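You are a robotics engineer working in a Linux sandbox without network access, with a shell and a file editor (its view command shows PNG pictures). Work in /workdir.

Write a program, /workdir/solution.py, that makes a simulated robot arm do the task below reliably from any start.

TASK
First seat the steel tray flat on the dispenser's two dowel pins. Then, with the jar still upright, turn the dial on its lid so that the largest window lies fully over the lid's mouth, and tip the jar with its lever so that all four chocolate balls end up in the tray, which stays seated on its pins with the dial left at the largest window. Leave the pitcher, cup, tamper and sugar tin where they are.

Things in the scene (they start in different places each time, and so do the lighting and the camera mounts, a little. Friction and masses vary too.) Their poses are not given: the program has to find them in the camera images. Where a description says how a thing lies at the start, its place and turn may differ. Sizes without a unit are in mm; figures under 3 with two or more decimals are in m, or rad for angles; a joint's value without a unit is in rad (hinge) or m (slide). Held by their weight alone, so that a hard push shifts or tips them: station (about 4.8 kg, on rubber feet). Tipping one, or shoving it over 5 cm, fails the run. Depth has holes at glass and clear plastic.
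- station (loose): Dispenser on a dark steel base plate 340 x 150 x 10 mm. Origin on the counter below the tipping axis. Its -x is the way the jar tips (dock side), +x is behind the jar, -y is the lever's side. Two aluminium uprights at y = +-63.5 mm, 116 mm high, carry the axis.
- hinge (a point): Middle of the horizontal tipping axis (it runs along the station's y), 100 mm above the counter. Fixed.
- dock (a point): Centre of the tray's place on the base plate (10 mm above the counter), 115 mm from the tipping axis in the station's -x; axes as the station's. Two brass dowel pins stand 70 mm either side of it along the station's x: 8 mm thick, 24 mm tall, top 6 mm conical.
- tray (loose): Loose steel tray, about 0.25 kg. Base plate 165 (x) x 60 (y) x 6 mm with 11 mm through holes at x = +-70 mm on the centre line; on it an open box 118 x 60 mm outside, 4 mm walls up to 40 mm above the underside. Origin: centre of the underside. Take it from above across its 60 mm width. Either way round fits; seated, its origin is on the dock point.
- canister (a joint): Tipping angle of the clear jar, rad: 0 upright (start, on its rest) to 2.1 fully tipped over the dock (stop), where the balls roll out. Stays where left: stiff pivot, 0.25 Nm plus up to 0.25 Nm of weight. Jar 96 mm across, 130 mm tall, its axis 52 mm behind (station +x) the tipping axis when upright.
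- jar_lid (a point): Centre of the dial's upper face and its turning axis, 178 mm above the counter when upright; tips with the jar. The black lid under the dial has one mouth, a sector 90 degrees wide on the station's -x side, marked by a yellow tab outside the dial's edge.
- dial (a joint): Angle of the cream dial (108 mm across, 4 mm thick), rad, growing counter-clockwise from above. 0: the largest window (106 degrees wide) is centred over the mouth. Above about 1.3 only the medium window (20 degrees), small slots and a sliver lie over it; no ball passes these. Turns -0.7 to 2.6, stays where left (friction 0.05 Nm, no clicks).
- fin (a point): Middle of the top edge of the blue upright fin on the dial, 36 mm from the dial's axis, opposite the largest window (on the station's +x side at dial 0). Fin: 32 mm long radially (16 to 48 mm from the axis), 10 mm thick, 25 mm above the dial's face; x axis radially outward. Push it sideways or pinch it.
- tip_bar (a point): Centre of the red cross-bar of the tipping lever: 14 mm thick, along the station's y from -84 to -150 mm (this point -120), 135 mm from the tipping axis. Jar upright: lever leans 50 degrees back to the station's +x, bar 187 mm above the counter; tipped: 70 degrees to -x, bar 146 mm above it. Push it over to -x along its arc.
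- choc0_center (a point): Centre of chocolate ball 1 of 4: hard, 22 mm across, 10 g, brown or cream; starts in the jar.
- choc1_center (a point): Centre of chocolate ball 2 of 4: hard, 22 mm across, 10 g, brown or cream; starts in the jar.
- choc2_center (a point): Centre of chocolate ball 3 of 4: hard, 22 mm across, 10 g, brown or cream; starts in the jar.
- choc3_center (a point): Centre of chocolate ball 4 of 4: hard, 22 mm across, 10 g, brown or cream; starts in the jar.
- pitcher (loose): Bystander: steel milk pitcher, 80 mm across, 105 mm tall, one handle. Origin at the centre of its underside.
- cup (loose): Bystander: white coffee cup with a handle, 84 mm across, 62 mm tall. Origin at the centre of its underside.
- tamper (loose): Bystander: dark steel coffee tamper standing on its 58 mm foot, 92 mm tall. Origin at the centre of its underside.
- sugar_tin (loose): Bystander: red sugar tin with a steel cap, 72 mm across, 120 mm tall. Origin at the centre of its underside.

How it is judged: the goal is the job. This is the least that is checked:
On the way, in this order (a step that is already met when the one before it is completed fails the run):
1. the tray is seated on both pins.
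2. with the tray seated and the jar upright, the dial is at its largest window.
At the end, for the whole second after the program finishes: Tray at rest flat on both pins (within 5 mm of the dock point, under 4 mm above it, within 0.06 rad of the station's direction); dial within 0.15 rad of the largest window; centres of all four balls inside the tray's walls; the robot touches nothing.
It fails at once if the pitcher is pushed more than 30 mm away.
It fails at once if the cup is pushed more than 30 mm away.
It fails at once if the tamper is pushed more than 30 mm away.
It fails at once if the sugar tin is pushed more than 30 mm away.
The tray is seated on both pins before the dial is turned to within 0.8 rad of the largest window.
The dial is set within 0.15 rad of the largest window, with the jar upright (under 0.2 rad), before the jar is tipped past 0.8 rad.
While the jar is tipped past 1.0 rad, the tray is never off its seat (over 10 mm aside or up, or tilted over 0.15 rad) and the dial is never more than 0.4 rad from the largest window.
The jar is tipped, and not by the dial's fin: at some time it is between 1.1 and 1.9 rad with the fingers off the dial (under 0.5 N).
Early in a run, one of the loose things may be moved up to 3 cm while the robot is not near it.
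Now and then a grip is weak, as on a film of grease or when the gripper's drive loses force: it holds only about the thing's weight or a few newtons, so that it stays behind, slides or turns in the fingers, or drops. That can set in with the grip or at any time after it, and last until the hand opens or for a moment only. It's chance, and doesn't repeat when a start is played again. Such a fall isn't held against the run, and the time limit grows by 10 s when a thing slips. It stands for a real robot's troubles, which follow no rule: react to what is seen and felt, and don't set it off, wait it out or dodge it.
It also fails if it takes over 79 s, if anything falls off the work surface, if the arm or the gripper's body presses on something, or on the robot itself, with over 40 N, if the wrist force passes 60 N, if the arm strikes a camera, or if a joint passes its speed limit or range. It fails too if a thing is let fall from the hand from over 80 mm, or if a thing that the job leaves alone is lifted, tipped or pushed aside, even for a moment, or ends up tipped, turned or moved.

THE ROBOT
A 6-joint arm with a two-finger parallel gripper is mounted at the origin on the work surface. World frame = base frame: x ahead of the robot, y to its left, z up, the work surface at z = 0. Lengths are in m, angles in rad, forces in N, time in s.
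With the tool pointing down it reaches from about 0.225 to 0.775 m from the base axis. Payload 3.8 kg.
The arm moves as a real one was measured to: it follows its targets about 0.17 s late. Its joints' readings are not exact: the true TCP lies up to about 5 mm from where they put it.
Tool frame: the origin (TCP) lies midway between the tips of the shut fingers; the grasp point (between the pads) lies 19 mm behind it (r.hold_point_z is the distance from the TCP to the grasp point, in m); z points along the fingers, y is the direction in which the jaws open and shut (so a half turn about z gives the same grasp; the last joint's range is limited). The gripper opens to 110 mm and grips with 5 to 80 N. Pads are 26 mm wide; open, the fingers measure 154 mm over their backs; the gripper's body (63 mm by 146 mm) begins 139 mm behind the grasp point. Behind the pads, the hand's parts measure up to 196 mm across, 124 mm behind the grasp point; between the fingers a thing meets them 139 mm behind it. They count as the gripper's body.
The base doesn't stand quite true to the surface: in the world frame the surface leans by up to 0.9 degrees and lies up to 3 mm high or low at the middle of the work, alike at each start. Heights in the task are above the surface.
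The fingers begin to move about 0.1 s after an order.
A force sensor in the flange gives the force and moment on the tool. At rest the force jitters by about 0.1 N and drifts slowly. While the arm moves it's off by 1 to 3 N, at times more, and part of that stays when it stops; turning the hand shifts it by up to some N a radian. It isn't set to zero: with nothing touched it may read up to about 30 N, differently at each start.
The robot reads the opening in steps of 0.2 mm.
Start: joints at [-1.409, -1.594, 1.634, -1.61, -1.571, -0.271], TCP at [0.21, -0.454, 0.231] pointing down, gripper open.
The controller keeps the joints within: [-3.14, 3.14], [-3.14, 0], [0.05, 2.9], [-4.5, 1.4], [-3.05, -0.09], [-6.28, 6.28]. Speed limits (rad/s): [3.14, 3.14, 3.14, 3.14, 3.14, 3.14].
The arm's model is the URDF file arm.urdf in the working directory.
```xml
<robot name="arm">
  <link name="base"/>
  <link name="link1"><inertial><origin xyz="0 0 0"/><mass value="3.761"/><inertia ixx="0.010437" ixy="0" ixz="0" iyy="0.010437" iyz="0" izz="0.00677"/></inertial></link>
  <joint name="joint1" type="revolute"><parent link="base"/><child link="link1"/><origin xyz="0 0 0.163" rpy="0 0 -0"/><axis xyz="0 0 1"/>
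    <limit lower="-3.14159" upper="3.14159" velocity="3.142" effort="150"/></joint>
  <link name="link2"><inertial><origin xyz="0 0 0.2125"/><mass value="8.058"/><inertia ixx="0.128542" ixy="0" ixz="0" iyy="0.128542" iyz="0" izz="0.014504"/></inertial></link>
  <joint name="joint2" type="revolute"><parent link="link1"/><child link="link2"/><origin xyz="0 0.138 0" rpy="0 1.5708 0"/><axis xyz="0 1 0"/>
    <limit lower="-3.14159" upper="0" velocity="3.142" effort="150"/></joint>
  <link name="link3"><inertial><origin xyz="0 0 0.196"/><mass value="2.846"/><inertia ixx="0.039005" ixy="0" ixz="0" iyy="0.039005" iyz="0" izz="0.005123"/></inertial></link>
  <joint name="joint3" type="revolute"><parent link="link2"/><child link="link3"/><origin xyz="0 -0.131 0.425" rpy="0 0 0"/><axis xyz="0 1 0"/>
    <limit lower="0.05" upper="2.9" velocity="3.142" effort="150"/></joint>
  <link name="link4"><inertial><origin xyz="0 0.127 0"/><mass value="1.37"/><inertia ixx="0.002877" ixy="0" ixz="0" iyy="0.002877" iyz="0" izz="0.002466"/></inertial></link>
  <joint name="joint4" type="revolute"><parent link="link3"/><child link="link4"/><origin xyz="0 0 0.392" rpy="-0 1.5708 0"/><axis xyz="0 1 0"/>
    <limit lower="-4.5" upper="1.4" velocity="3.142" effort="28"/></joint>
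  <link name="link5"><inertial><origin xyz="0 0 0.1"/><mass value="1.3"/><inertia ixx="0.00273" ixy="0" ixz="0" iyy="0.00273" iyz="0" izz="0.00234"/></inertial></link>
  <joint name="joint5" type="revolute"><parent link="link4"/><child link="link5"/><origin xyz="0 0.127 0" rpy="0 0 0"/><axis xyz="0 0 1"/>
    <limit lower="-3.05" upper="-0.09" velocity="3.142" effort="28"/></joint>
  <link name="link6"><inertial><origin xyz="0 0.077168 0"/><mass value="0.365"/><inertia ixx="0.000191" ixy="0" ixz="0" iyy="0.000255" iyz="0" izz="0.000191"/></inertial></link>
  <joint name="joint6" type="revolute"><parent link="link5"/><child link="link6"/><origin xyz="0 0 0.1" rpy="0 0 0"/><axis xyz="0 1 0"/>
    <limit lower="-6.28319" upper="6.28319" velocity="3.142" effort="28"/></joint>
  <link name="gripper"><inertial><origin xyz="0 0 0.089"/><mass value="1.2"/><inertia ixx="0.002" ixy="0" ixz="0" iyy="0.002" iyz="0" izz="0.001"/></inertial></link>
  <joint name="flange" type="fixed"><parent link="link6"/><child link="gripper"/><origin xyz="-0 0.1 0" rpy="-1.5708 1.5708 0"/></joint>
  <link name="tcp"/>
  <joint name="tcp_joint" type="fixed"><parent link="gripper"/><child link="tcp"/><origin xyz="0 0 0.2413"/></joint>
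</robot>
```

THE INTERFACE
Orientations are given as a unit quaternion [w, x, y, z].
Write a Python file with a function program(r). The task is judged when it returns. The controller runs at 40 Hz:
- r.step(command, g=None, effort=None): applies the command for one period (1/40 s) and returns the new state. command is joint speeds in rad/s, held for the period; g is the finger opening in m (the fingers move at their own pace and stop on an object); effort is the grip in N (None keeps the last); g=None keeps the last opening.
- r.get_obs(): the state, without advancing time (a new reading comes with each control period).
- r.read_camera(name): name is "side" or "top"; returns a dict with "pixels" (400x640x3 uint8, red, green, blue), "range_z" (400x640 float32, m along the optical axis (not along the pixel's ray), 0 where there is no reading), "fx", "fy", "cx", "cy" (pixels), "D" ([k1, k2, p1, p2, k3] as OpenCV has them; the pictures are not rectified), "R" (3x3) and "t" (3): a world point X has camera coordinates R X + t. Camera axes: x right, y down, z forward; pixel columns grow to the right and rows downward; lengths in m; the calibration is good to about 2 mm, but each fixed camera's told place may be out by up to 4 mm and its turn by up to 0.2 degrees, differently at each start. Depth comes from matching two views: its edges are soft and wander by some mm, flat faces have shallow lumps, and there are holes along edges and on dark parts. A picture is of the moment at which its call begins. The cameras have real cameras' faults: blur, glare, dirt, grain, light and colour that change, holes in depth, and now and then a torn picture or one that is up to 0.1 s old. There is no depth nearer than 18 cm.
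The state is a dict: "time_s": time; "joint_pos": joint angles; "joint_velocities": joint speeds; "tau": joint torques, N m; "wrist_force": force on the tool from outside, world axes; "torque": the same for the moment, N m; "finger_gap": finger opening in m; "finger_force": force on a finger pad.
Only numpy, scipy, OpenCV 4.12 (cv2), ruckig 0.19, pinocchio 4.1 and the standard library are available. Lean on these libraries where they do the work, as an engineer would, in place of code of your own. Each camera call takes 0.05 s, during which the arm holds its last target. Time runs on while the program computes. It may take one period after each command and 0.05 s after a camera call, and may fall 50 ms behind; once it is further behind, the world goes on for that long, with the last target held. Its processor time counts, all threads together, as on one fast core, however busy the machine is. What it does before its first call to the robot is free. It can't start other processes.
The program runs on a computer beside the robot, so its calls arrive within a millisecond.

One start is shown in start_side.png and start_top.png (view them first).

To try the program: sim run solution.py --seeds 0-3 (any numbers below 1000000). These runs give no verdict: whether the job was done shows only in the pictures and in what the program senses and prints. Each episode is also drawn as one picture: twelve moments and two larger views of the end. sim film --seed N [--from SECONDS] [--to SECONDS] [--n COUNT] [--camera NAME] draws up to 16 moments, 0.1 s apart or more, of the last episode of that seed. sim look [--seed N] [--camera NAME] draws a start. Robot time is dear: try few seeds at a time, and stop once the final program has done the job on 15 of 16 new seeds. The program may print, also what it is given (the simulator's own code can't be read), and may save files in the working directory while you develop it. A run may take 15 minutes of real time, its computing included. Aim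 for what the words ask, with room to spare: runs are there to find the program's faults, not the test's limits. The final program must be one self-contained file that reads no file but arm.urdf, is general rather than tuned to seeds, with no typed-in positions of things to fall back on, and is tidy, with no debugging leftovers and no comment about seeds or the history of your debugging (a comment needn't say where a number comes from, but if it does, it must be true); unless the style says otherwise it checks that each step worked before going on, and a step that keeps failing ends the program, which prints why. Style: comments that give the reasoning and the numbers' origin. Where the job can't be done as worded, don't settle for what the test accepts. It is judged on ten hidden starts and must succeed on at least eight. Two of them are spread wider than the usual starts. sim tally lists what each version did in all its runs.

View /workdir/start_side.png

View /workdir/start_top.png

```bash
cd /workdir; ls -la; sim --help; nproc; python3 -c "import matplotlib; print(matplotlib.__version__)"; python3 --version
```

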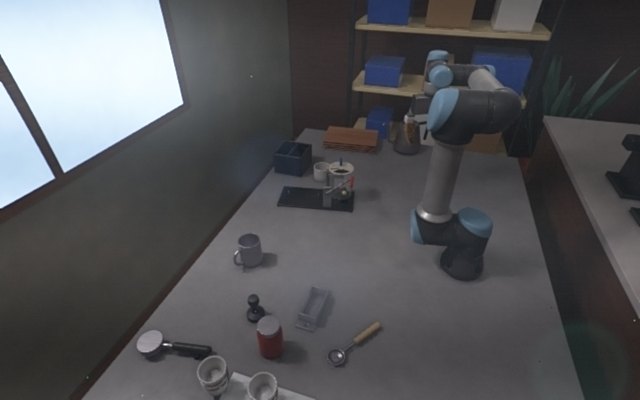

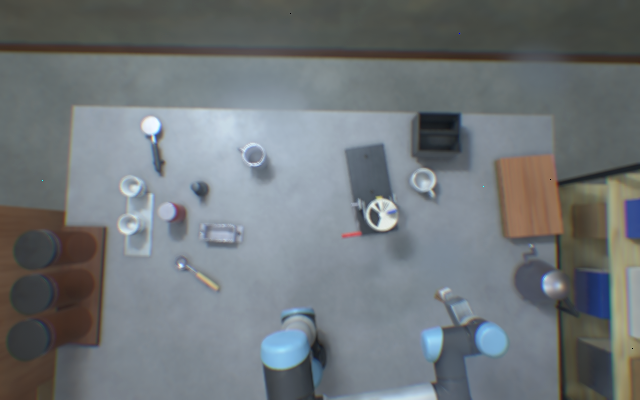

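```text
total 480
drwxr-xr-x  3 agent agent   4096 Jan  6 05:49 .
drwxr-xr-x 23 root  root    4096 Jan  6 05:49 ..
-rw-r--r--  1 agent agent   2853 Jan  1  1970 arm.urdf
drwxr-xr-x  2 agent agent   4096 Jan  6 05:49 pics
-rw-r--r--  1 agent agent 254834 Jan  1  1970 start_side.png
-rw-r--r--  1 agent agent 216206 Jan  1  1970 start_top.png
usage: sim [-h] {run,look,film,tally} ...

positional arguments:
  {run,look,film,tally}

options:
  -h, --help            show this help message and exit
4
Python 3.13.15
Traceback (most recent call last):
  File "<string>", line 1, in <module>
    import matplotlib; print(matplotlib.__version__)
    ^^^^^^^^^^^^^^^^^
ModuleNotFoundError: No module named 'matplotlib'
```

```bash
cd /workdir; for c in run look film tally; do sim $c --help; done; ls pics; python3 -c "import cv2,scipy,pinocchio,ruckig; print(cv2.__version__, scipy.__version__)"; pip list 2>/dev/null
```

```text
usage: sim run [-h] [--seeds SEEDS] [--film] program

positional arguments:
  program

options:
  -h, --help     show this help message and exit
  --seeds SEEDS
  --film
usage: sim look [-h] [--seed SEED] [--camera CAMERA]

options:
  -h, --help       show this help message and exit
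  --seed SEED
  --camera CAMERA
usage: sim film [-h] [--seed SEED] [--from START] [--to STOP] [--n N]
                [--camera CAMERA]

options:
  -h, --help       show this help message and exit
  --seed SEED
  --from START
  --to STOP
  --n N
  --camera CAMERA
usage: sim tally [-h] [program]

positional arguments:
  program

options:
  -h, --help  show this help message and exit
4.12.0 1.16.1
```

```bash
cd /workdir; mkdir -p data; cat > grab.py <<'E'
import numpy as np, pickle, time, os
def program(r):
    out={'top':[], 'side':[], 'obs':r.get_obs()}
    for i in range(5):
        for n in ('top','side'):
            out[n].append(r.read_camera(n))
    k=len(os.listdir('data'))
    fn='data/g_%d.pkl'%time.time_ns()
    pickle.dump(out,open(fn,'wb'))
    print(fn)
    for n in ('top','side'):
        c=out[n][0]
        print(n,{k:np.round(v,4).tolist() for k,v in c.items() if k not in('pixels','range_z')}, -np.array(c['R']).T@c['t'])
    print(out['obs'], [a for a in dir(r) if not a.startswith('_')])
E
time sim run grab.py --seeds 0-7; ls data pics
```

```text
seed 0: ran (1.8 s)
  peaks (forces smoothed over 0.04 s; joint_speed as a share of its limit): {'wrist_N': 0.03, 'joint_speed': 0.0}
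  printed:
    data/g_1799214608319096781.pkl
    top {'fx': 425.57, 'fy': 425.57, 'cx': 319.635, 'cy': 199.67, 'D': [0.0, 0.0, 0.0, 0.0, 0.0], 'R': [[-0.0059, -1.0, -0.0057], [-0.9982, 0.0063, -0.0596], [0.0596, 0.0053, -0.9982]], 't': [-0.0404, 0.5824, 1.6183]} [ 0.4846223  -0.05265998  1.64988342]
    side {'fx': 355.1333, 'fy': 355.1333, 'cx': 319.5, 'cy': 199.5, 'D': [-0.05, 0.06, 0.0, 0.0, 0.0], 'R': [[-0.943, -0.3323, 0.019], [-0.2121, 0.556, -0.8037], [0.2565, -0.7619, -0.5948]], 't': [0.5264, 0.2565, 1.2737]} [0.22412582 1.00271006 0.95365313]
    {'time_s': 0.0, 'joint_pos': array([-1.409304, -1.594296,  1.633812, -1.610304, -1.5708  , -0.271308]), 'joint_velocities': array([ 0.00128953, -0.00084968, -0.00283077, -0.00127943, -0.00217641,
           -0.00026689]), 'tau': array([ 9.33566288e-03, -2.32820491e+01, -2.45796019e+01, -2.83178333e+00,
            1.19582475e-02,  3.13945181e-03]), 'wrist_force': array([  4.53099833,   8.29794187, -13.87285733]), 'torque': array([ 0.30136267, -0.28859133, -0.07297628]), 'finger_force': 0.0, 'finger_gap': 0.11040000000000001} ['MotionError', 'get_obs', 'hold_point_z', 'read_camera', 'step']
seed 1: ran (1.8 s)
  peaks (forces smoothed over 0.04 s; joint_speed as a share of its limit): {'wrist_N': 0.03, 'joint_speed': 0.0}
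  printed:
    data/g_1799214609072121052.pkl
    top {'fx': 425.57, 'fy': 425.57, 'cx': 319.635, 'cy': 199.67, 'D': [0.0, 0.0, 0.0, 0.0, 0.0], 'R': [[-0.0203, -0.9998, -0.0089], [-0.9976, 0.0208, -0.0666], [0.0667, 0.0076, -0.9977]], 't': [-0.0185, 0.5808, 1.6379]} [ 0.46975047 -0.04300394  1.67270564]
    side {'fx': 355.1333, 'fy': 355.1333, 'cx': 319.5, 'cy': 199.5, 'D': [-0.05, 0.06, 0.0, 0.0, 0.0], 'R': [[-0.9519, -0.3061, -0.014], [-0.1732, 0.5752, -0.7995], [0.2527, -0.7586, -0.6005]], 't': [0.5378, 0.2276, 1.2964]} [0.22373726 1.01714575 0.96793716]
    {'time_s': 0.0, 'joint_pos': array([-1.409304, -1.594296,  1.6338  , -1.610304, -1.5708  , -0.271296]), 'joint_velocities': array([-0.00069614,  0.00055008, -0.00240726, -0.00020386,  0.0033491 ,
            0.00223857]), 'tau': array([ 1.10371461e-02, -2.32923379e+01, -2.45757185e+01, -2.83061811e+00,
            2.06286275e-02,  7.30762046e-03]), 'wrist_force': array([ 1.12225224, -8.20344864, -3.58520333]), 'torque': array([-0.08916276, -0.00647656,  0.00515378]), 'finger_force': 0.0, 'finger_gap': 0.11040000000000001} ['MotionError', 'get_obs', 'hold_point_z', 'read_camera', 'step']
seed 2: ran (1.8 s)
  peaks (forces smoothed over 0.04 s; joint_speed as a share of its limit): {'wrist_N': 0.03, 'joint_speed': 0.0}
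  printed:
    data/g_1799214608330743064.pkl
    top {'fx': 425.57, 'fy': 425.57, 'cx': 319.635, 'cy': 199.67, 'D': [0.0, 0.0, 0.0, 0.0, 0.0], 'R': [[0.0151, -0.9998, 0.0129], [-0.9979, -0.0158, -0.0634], [0.0636, -0.0119, -0.9979]], 't': [-0.0539, 0.5843, 1.6415]} [ 0.47944851 -0.02511423  1.67583929]
    side {'fx': 355.1333, 'fy': 355.1333, 'cx': 319.5, 'cy': 199.5, 'D': [-0.05, 0.06, 0.0, 0.0, 0.0], 'R': [[-0.9428, -0.3334, 0.0079], [-0.2066, 0.5654, -0.7985], [0.2618, -0.7545, -0.6019]], 't': [0.5392, 0.2589, 1.3073]} [0.2196088  1.01969265 0.98938841]
    {'time_s': 0.0, 'joint_pos': array([-1.409292, -1.594296,  1.6338  , -1.610304, -1.5708  , -0.271296]), 'joint_velocities': array([-0.00105422, -0.00124271,  0.00187077,  0.00095167,  0.00195775,
           -0.00237828]), 'tau': array([ 9.36384973e-03, -2.32992542e+01, -2.45799085e+01, -2.83193975e+00,
            1.26702020e-02, -5.65095081e-03]), 'wrist_force': array([ -0.34244227,  -2.88530853, -11.98322742]), 'torque': array([-0.03631869,  0.17251999, -0.03884698]), 'finger_force': 0.0, 'finger_gap': 0.11040000000000001} ['MotionError', 'get_obs', 'hold_point_z', 'read_camera', 'step']
seed 3: ran (1.8 s)
  peaks (forces smoothed over 0.04 s; joint_speed as a share of its limit): {'wrist_N': 0.03, 'joint_speed': 0.0}
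  printed:
    data/g_1799214607591200339.pkl
    top {'fx': 425.57, 'fy': 425.57, 'cx': 319.635, 'cy': 199.67, 'D': [0.0, 0.0, 0.0, 0.0, 0.0], 'R': [[0.0233, -0.9996, -0.0141], [-0.9989, -0.0227, -0.0411], [0.0407, 0.0151, -0.9991]], 't': [-0.0298, 0.5601, 1.6559]} [ 0.4927196  -0.04204569  1.67695753]
    side {'fx': 355.1333, 'fy': 355.1333, 'cx': 319.5, 'cy': 199.5, 'D': [-0.05, 0.06, 0.0, 0.0, 0.0], 'R': [[-0.9457, -0.3246, 0.0131], [-0.1972, 0.5414, -0.8173], [0.2582, -0.7756, -0.576]], 't': [0.5128, 0.265, 1.2914]} [0.20371622 1.02464786 0.95370538]
    {'time_s': 0.0, 'joint_pos': array([-1.409292, -1.594296,  1.6338  , -1.610304, -1.570788, -0.271296]), 'joint_velocities': array([-0.0015271 ,  0.00147859,  0.00035901,  0.00152326, -0.0003494 ,
           -0.00170396]), 'tau': array([ 2.79681671e-03, -2.33108743e+01, -2.45816762e+01, -2.82313705e+00,
            1.63727537e-02, -1.12423997e-03]), 'wrist_force': array([4.00568787, 0.18535631, 0.76758211]), 'torque': array([-0.00044522, -0.04822489, -0.02596603]), 'finger_force': 0.0, 'finger_gap': 0.11040000000000001} ['MotionError', 'get_obs', 'hold_point_z', 'read_camera', 'step']
seed 4: ran (1.8 s)
  peaks (forces smoothed over 0.04 s; joint_speed as a share of its limit): {'wrist_N': 0.03, 'joint_speed': 0.0}
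  printed:
    data/g_1799214619821359791.pkl
    top {'fx': 425.57, 'fy': 425.57, 'cx': 319.635, 'cy': 199.67, 'D': [0.0, 0.0, 0.0, 0.0, 0.0], 'R': [[0.0133, -0.9997, -0.018], [-0.9975, -0.012, -0.0698], [0.0696, 0.0189, -0.9974]], 't': [-0.0318, 0.5857, 1.6408]} [ 0.47042617 -0.05584642  1.67687282]
    side {'fx': 355.1333, 'fy': 355.1333, 'cx': 319.5, 'cy': 199.5, 'D': [-0.05, 0.06, 0.0, 0.0, 0.0], 'R': [[-0.9554, -0.2953, 0.0087], [-0.1867, 0.5806, -0.7925], [0.2289, -0.7587, -0.6098]], 't': [0.5128, 0.2479, 1.2957]} [0.23956418 0.99058936 0.98212434]
    {'time_s': 0.0, 'joint_pos': array([-1.409292, -1.594296,  1.6338  , -1.610292, -1.5708  , -0.271296]), 'joint_velocities': array([-0.00046018,  0.00072386, -0.00077198, -0.00136608, -0.00110746,
            0.00041615]), 'tau': array([ 7.99549586e-03, -2.33053421e+01, -2.45817113e+01, -2.82882823e+00,
            5.65322038e-03, -4.29267887e-03]), 'wrist_force': array([-10.19772903,  -1.03618484,  -2.97931655]), 'torque': array([-0.01343838,  0.3375126 , -0.05290945]), 'finger_force': 0.0, 'finger_gap': 0.11040000000000001} ['MotionError', 'get_obs', 'hold_point_z', 'read_camera', 'step']
seed 5: ran (1.8 s)
  peaks (forces smoothed over 0.04 s; joint_speed as a share of its limit): {'wrist_N': 0.03, 'joint_speed': 0.0}
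  printed:
    data/g_1799214620844258322.pkl
    top {'fx': 425.57, 'fy': 425.57, 'cx': 319.635, 'cy': 199.67, 'D': [0.0, 0.0, 0.0, 0.0, 0.0], 'R': [[-0.0148, -0.9999, 0.0059], [-0.9984, 0.0144, -0.0556], [0.0555, -0.0068, -0.9984]], 't': [-0.0332, 0.5707, 1.6347]} [ 0.47860425 -0.03044671  1.66408009]
    side {'fx': 355.1333, 'fy': 355.1333, 'cx': 319.5, 'cy': 199.5, 'D': [-0.05, 0.06, 0.0, 0.0, 0.0], 'R': [[-0.9502, -0.3112, -0.0179], [-0.1696, 0.5643, -0.808], [0.2616, -0.7647, -0.589]], 't': [0.5305, 0.2487, 1.2937]} [0.20789366 1.01399968 0.97236227]
    {'time_s': 0.0, 'joint_pos': array([-1.409292, -1.594308,  1.6338  , -1.610304, -1.5708  , -0.271308]), 'joint_velocities': array([ 0.0006339 ,  0.00307436, -0.00135514, -0.00264722,  0.00110283,
           -0.00031204]), 'tau': array([ 8.77160103e-03, -2.33197226e+01, -2.45895702e+01, -2.82521184e+00,
            3.54733261e-03,  3.65386344e-03]), 'wrist_force': array([ 1.72801885, -9.69788545, -1.95799919]), 'torque': array([-0.54204745, -0.15129726,  0.2582294 ]), 'finger_force': 0.0, 'finger_gap': 0.11040000000000001} ['MotionError', 'get_obs', 'hold_point_z', 'read_camera', 'step']
seed 6: ran (1.8 s)
  peaks (forces smoothed over 0.04 s; joint_speed as a share of its limit): {'wrist_N': 0.03, 'joint_speed': 0.0}
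  printed:
    data/g_1799214621413718764.pkl
    top {'fx': 425.57, 'fy': 425.57, 'cx': 319.635, 'cy': 199.67, 'D': [0.0, 0.0, 0.0, 0.0, 0.0], 'R': [[0.0119, -0.9999, -0.0052], [-0.9988, -0.0117, -0.0469], [0.0469, 0.0057, -0.9989]], 't': [-0.0544, 0.5836, 1.6394]} [ 0.50666079 -0.05694935  1.66467185]
    side {'fx': 355.1333, 'fy': 355.1333, 'cx': 319.5, 'cy': 199.5, 'D': [-0.05, 0.06, 0.0, 0.0, 0.0], 'R': [[-0.947, -0.3203, 0.0249], [-0.2074, 0.5502, -0.8088], [0.2454, -0.7711, -0.5875]], 't': [0.5099, 0.2765, 1.284]} [0.22518104 1.00131226 0.96532264]
    {'time_s': 0.0, 'joint_pos': array([-1.409304, -1.594308,  1.6338  , -1.610304, -1.5708  , -0.271296]), 'joint_velocities': array([-0.00169865,  0.00251958,  0.00025631, -0.0015928 , -0.00070206,
            0.00063037]), 'tau': array([ 5.55565965e-03, -2.33061702e+01, -2.45804277e+01, -2.82147533e+00,
            2.01793331e-02,  3.50947463e-03]), 'wrist_force': array([-4.16196014, 11.17281493,  1.20978792]), 'torque': array([0.32220692, 0.0720911 , 0.35970194]), 'finger_force': 0.0, 'finger_gap': 0.11040000000000001} ['MotionError', 'get_obs', 'hold_point_z', 'read_camera', 'step']
seed 7: ran (1.8 s)
  peaks (forces smoothed over 0.04 s; joint_speed as a share of its limit): {'wrist_N': 0.03, 'joint_speed': 0.0}
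  printed:
    data/g_1799214622512306730.pkl
    top {'fx': 425.57, 'fy': 425.57, 'cx': 319.635, 'cy': 199.67, 'D': [0.0, 0.0, 0.0, 0.0, 0.0], 'R': [[0.0288, -0.9994, -0.0175], [-0.9973, -0.0276, -0.0686], [0.068, 0.0194, -0.9975]], 't': [-0.0357, 0.5778, 1.6212]} [ 0.46693283 -0.05125663  1.65616449]
    side {'fx': 355.1333, 'fy': 355.1333, 'cx': 319.5, 'cy': 199.5, 'D': [-0.05, 0.06, 0.0, 0.0, 0.0], 'R': [[-0.9497, -0.3125, -0.0188], [-0.178, 0.5884, -0.7887], [0.2575, -0.7457, -0.6145]], 't': [0.5259, 0.2173, 1.2884]} [0.20631059 0.99719974 0.97295623]
    {'time_s': 0.0, 'joint_pos': array([-1.409304, -1.594296,  1.6338  , -1.610304, -1.5708  , -0.271308]), 'joint_velocities': array([-0.00129139,  0.00015237,  0.00019649,  0.00017424,  0.00259883,
           -0.0019267 ]), 'tau': array([ 7.79175989e-03, -2.32973239e+01, -2.45867873e+01, -2.81399257e+00,
            6.65810822e-03, -1.09107085e-02]), 'wrist_force': array([ 2.3738285 , -7.82240031,  0.81734147]), 'torque': array([-0.16401236, -0.0481892 ,  0.07177521]), 'finger_force': 0.0, 'finger_gap': 0.11040000000000001} ['MotionError', 'get_obs', 'hold_point_z', 'read_camera', 'step']
8 run
data:
g_1799214607591200339.pkl
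g_1799214608319096781.pkl
g_1799214608330743064.pkl
g_1799214609072121052.pkl
g_1799214619821359791.pkl
g_1799214620844258322.pkl
g_1799214621413718764.pkl
g_1799214622512306730.pkl

pics:

real	0m27.030s
user	0m0.048s
sys	0m0.000s
```

```bash
cd /workdir/data; mv g_1799214608319096781.pkl s0.pkl; mv g_1799214609072121052.pkl s1.pkl; mv g_1799214608330743064.pkl s2.pkl; mv g_1799214607591200339.pkl s3.pkl; mv g_1799214619821359791.pkl s4.pkl; mv g_1799214620844258322.pkl s5.pkl; mv g_1799214621413718764.pkl s6.pkl; mv g_1799214622512306730.pkl s7.pkl; cd ..
cat > v1.py <<'E'
import pickle,numpy as np,cv2
for n in('top','side'):
    ims=[]
    for s in range(8):
        d=pickle.load(open(f'data/s{s}.pkl','rb'))
        im=np.median([c['pixels'] for c in d[n]],0).astype(np.uint8)[...,::-1]
        ims.append(im)
    cv2.imwrite(f'pics/all_{n}.png',np.vstack([np.hstack(ims[i:i+2]) for i in range(0,8,2)]))
E
python3 v1.py
```

View /workdir/pics/all_top.png

View /workdir/pics/all_side.png

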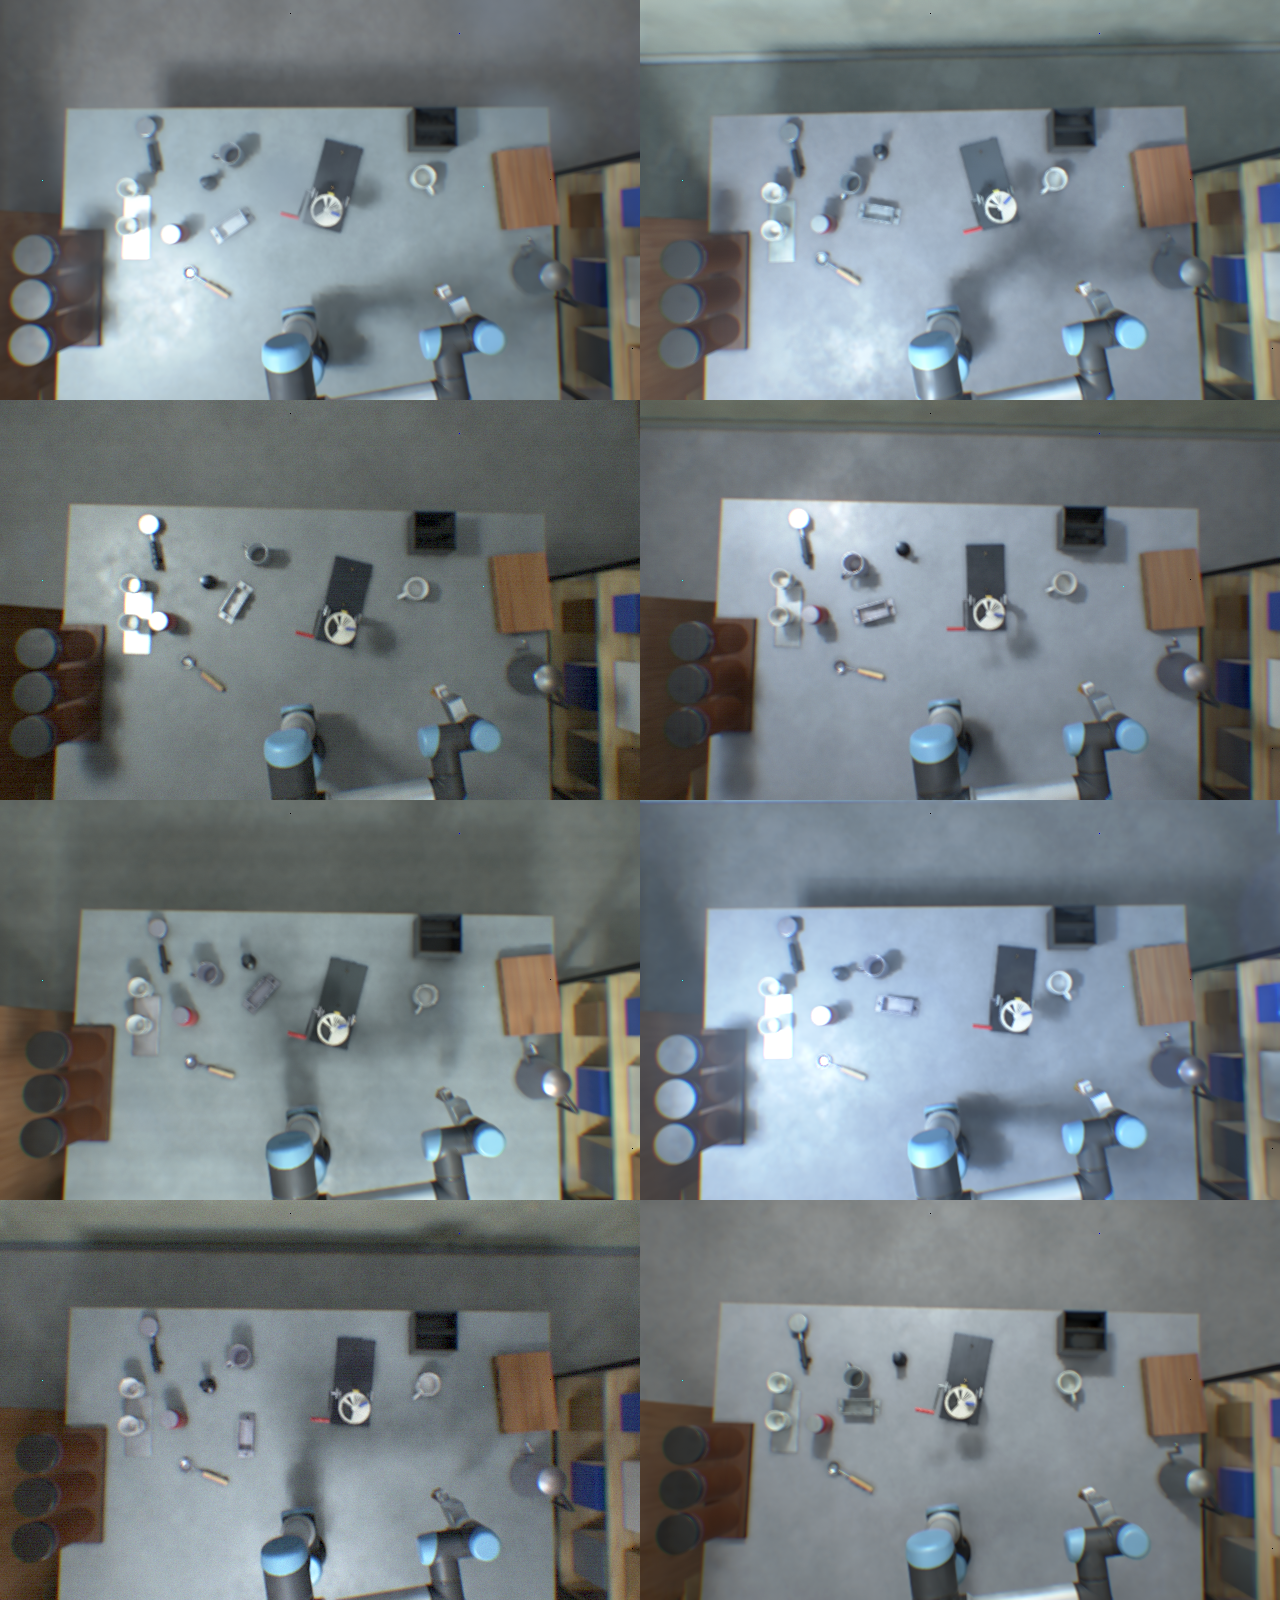

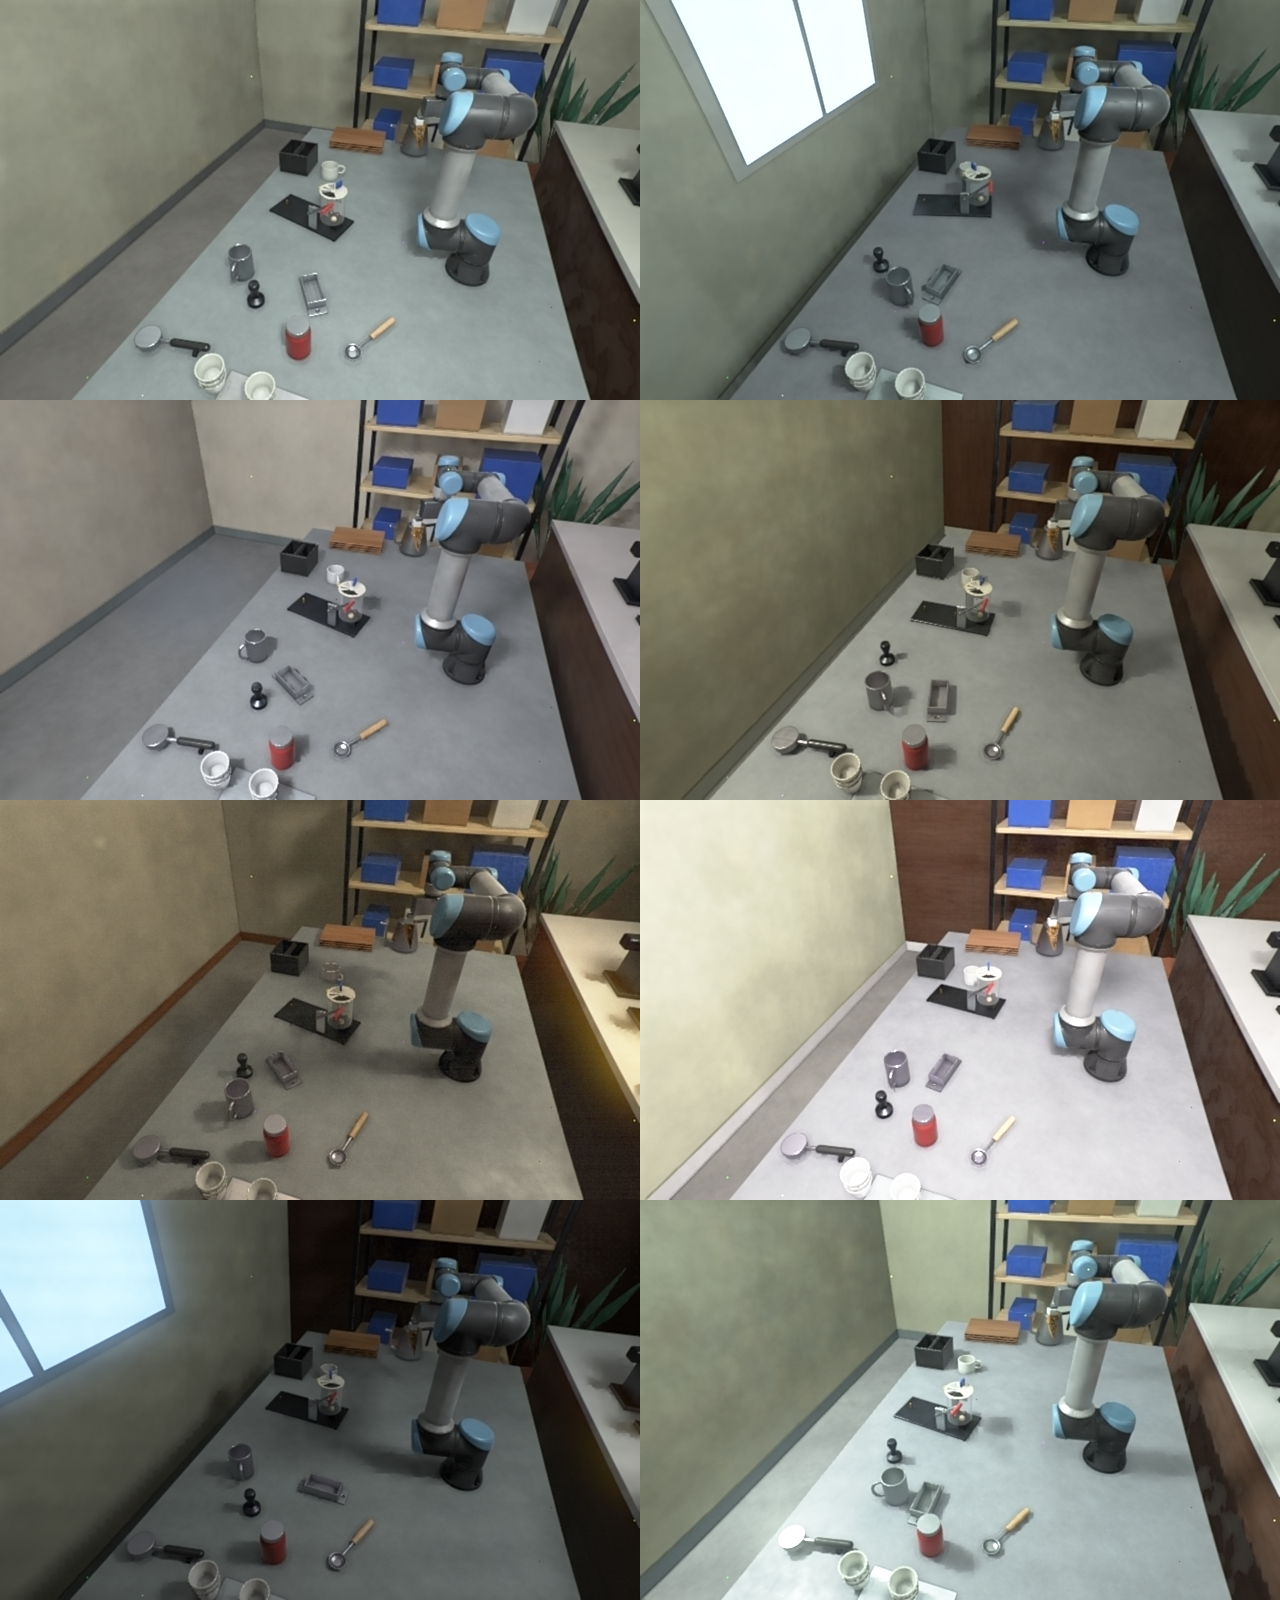

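```bash
cd /workdir; cat > u.py <<'E'
import pickle,numpy as np,cv2
def load(s): return pickle.load(open(f'data/s{s}.pkl','rb'))
def K(c): return np.array([[c['fx'],0,c['cx']],[0,c['fy'],c['cy']],[0,0,1.]])
def cloud(c,z):
    v,u=np.mgrid[:400,:640]
    n=cv2.undistortPoints(np.stack([u,v],-1).reshape(-1,1,2).astype(np.float64),K(c),np.array(c['D'],float)).reshape(400,640,2)
    P=np.dstack([n*z[...,None],z])
    return (P-c['t'])@np.array(c['R'])
def proj(c,X):
    return cv2.projectPoints(np.asarray(X,float).reshape(-1,1,3),cv2.Rodrigues(np.array(c['R']))[0],np.array(c['t']),K(c),np.array(c['D'],float))[0].reshape(np.shape(X)[:-1]+(2,))
def fuse(cs):
    im=np.mean([c['pixels'] for c in cs],0)
    z=np.array([c['range_z'] for c in cs]); n=(z>0).sum(0)
    return im, z.sum(0)/np.maximum(n,1)
E
cat > v2.py <<'E'
from u import *
for n,box in(('top',(150,120,450,270)),('side',(200,150,400,350))):
  rows=[]
  for s in (0,1,4,7):
    d=load(s); im,z=fuse(d[n]); P=cloud(d[n][0],z)
    h=cv2.applyColorMap(np.clip((P[...,2]+.015)/.08*255,0,255).astype(np.uint8),cv2.COLORMAP_TURBO); h[z==0]=0
    x0,y0,x1,y1=box
    f=3 if n=='top' else 2.5
    rows.append(np.hstack([cv2.resize(a[y0:y1,x0:x1],None,fx=f,fy=f,interpolation=cv2.INTER_CUBIC if i==0 else cv2.INTER_NEAREST) for i,a in enumerate((im.astype(np.uint8)[...,::-1],h))]))
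    zs=np.array([c['range_z'] for c in d[n]]); ok=(zs>0).all(0)
    print(n,s,'temporal sd',np.median(zs.std(0)[ok]))
  cv2.imwrite(f'pics/z_{n}.png',np.vstack(rows) if n=='top' else np.vstack([np.hstack(rows[:2]),np.hstack(rows[2:])]))
E
python3 v2.py
```

View /workdir/pics/z_top.png

View /workdir/pics/z_side.png

```text
top 0 temporal sd 0.004771843
top 1 temporal sd 0.0048585166
top 4 temporal sd 0.0049508023
top 7 temporal sd 0.0047775283
side 0 temporal sd 0.003725978
side 1 temporal sd 0.0029368526
side 4 temporal sd 0.0037332973
side 7 temporal sd 0.0034668364
```

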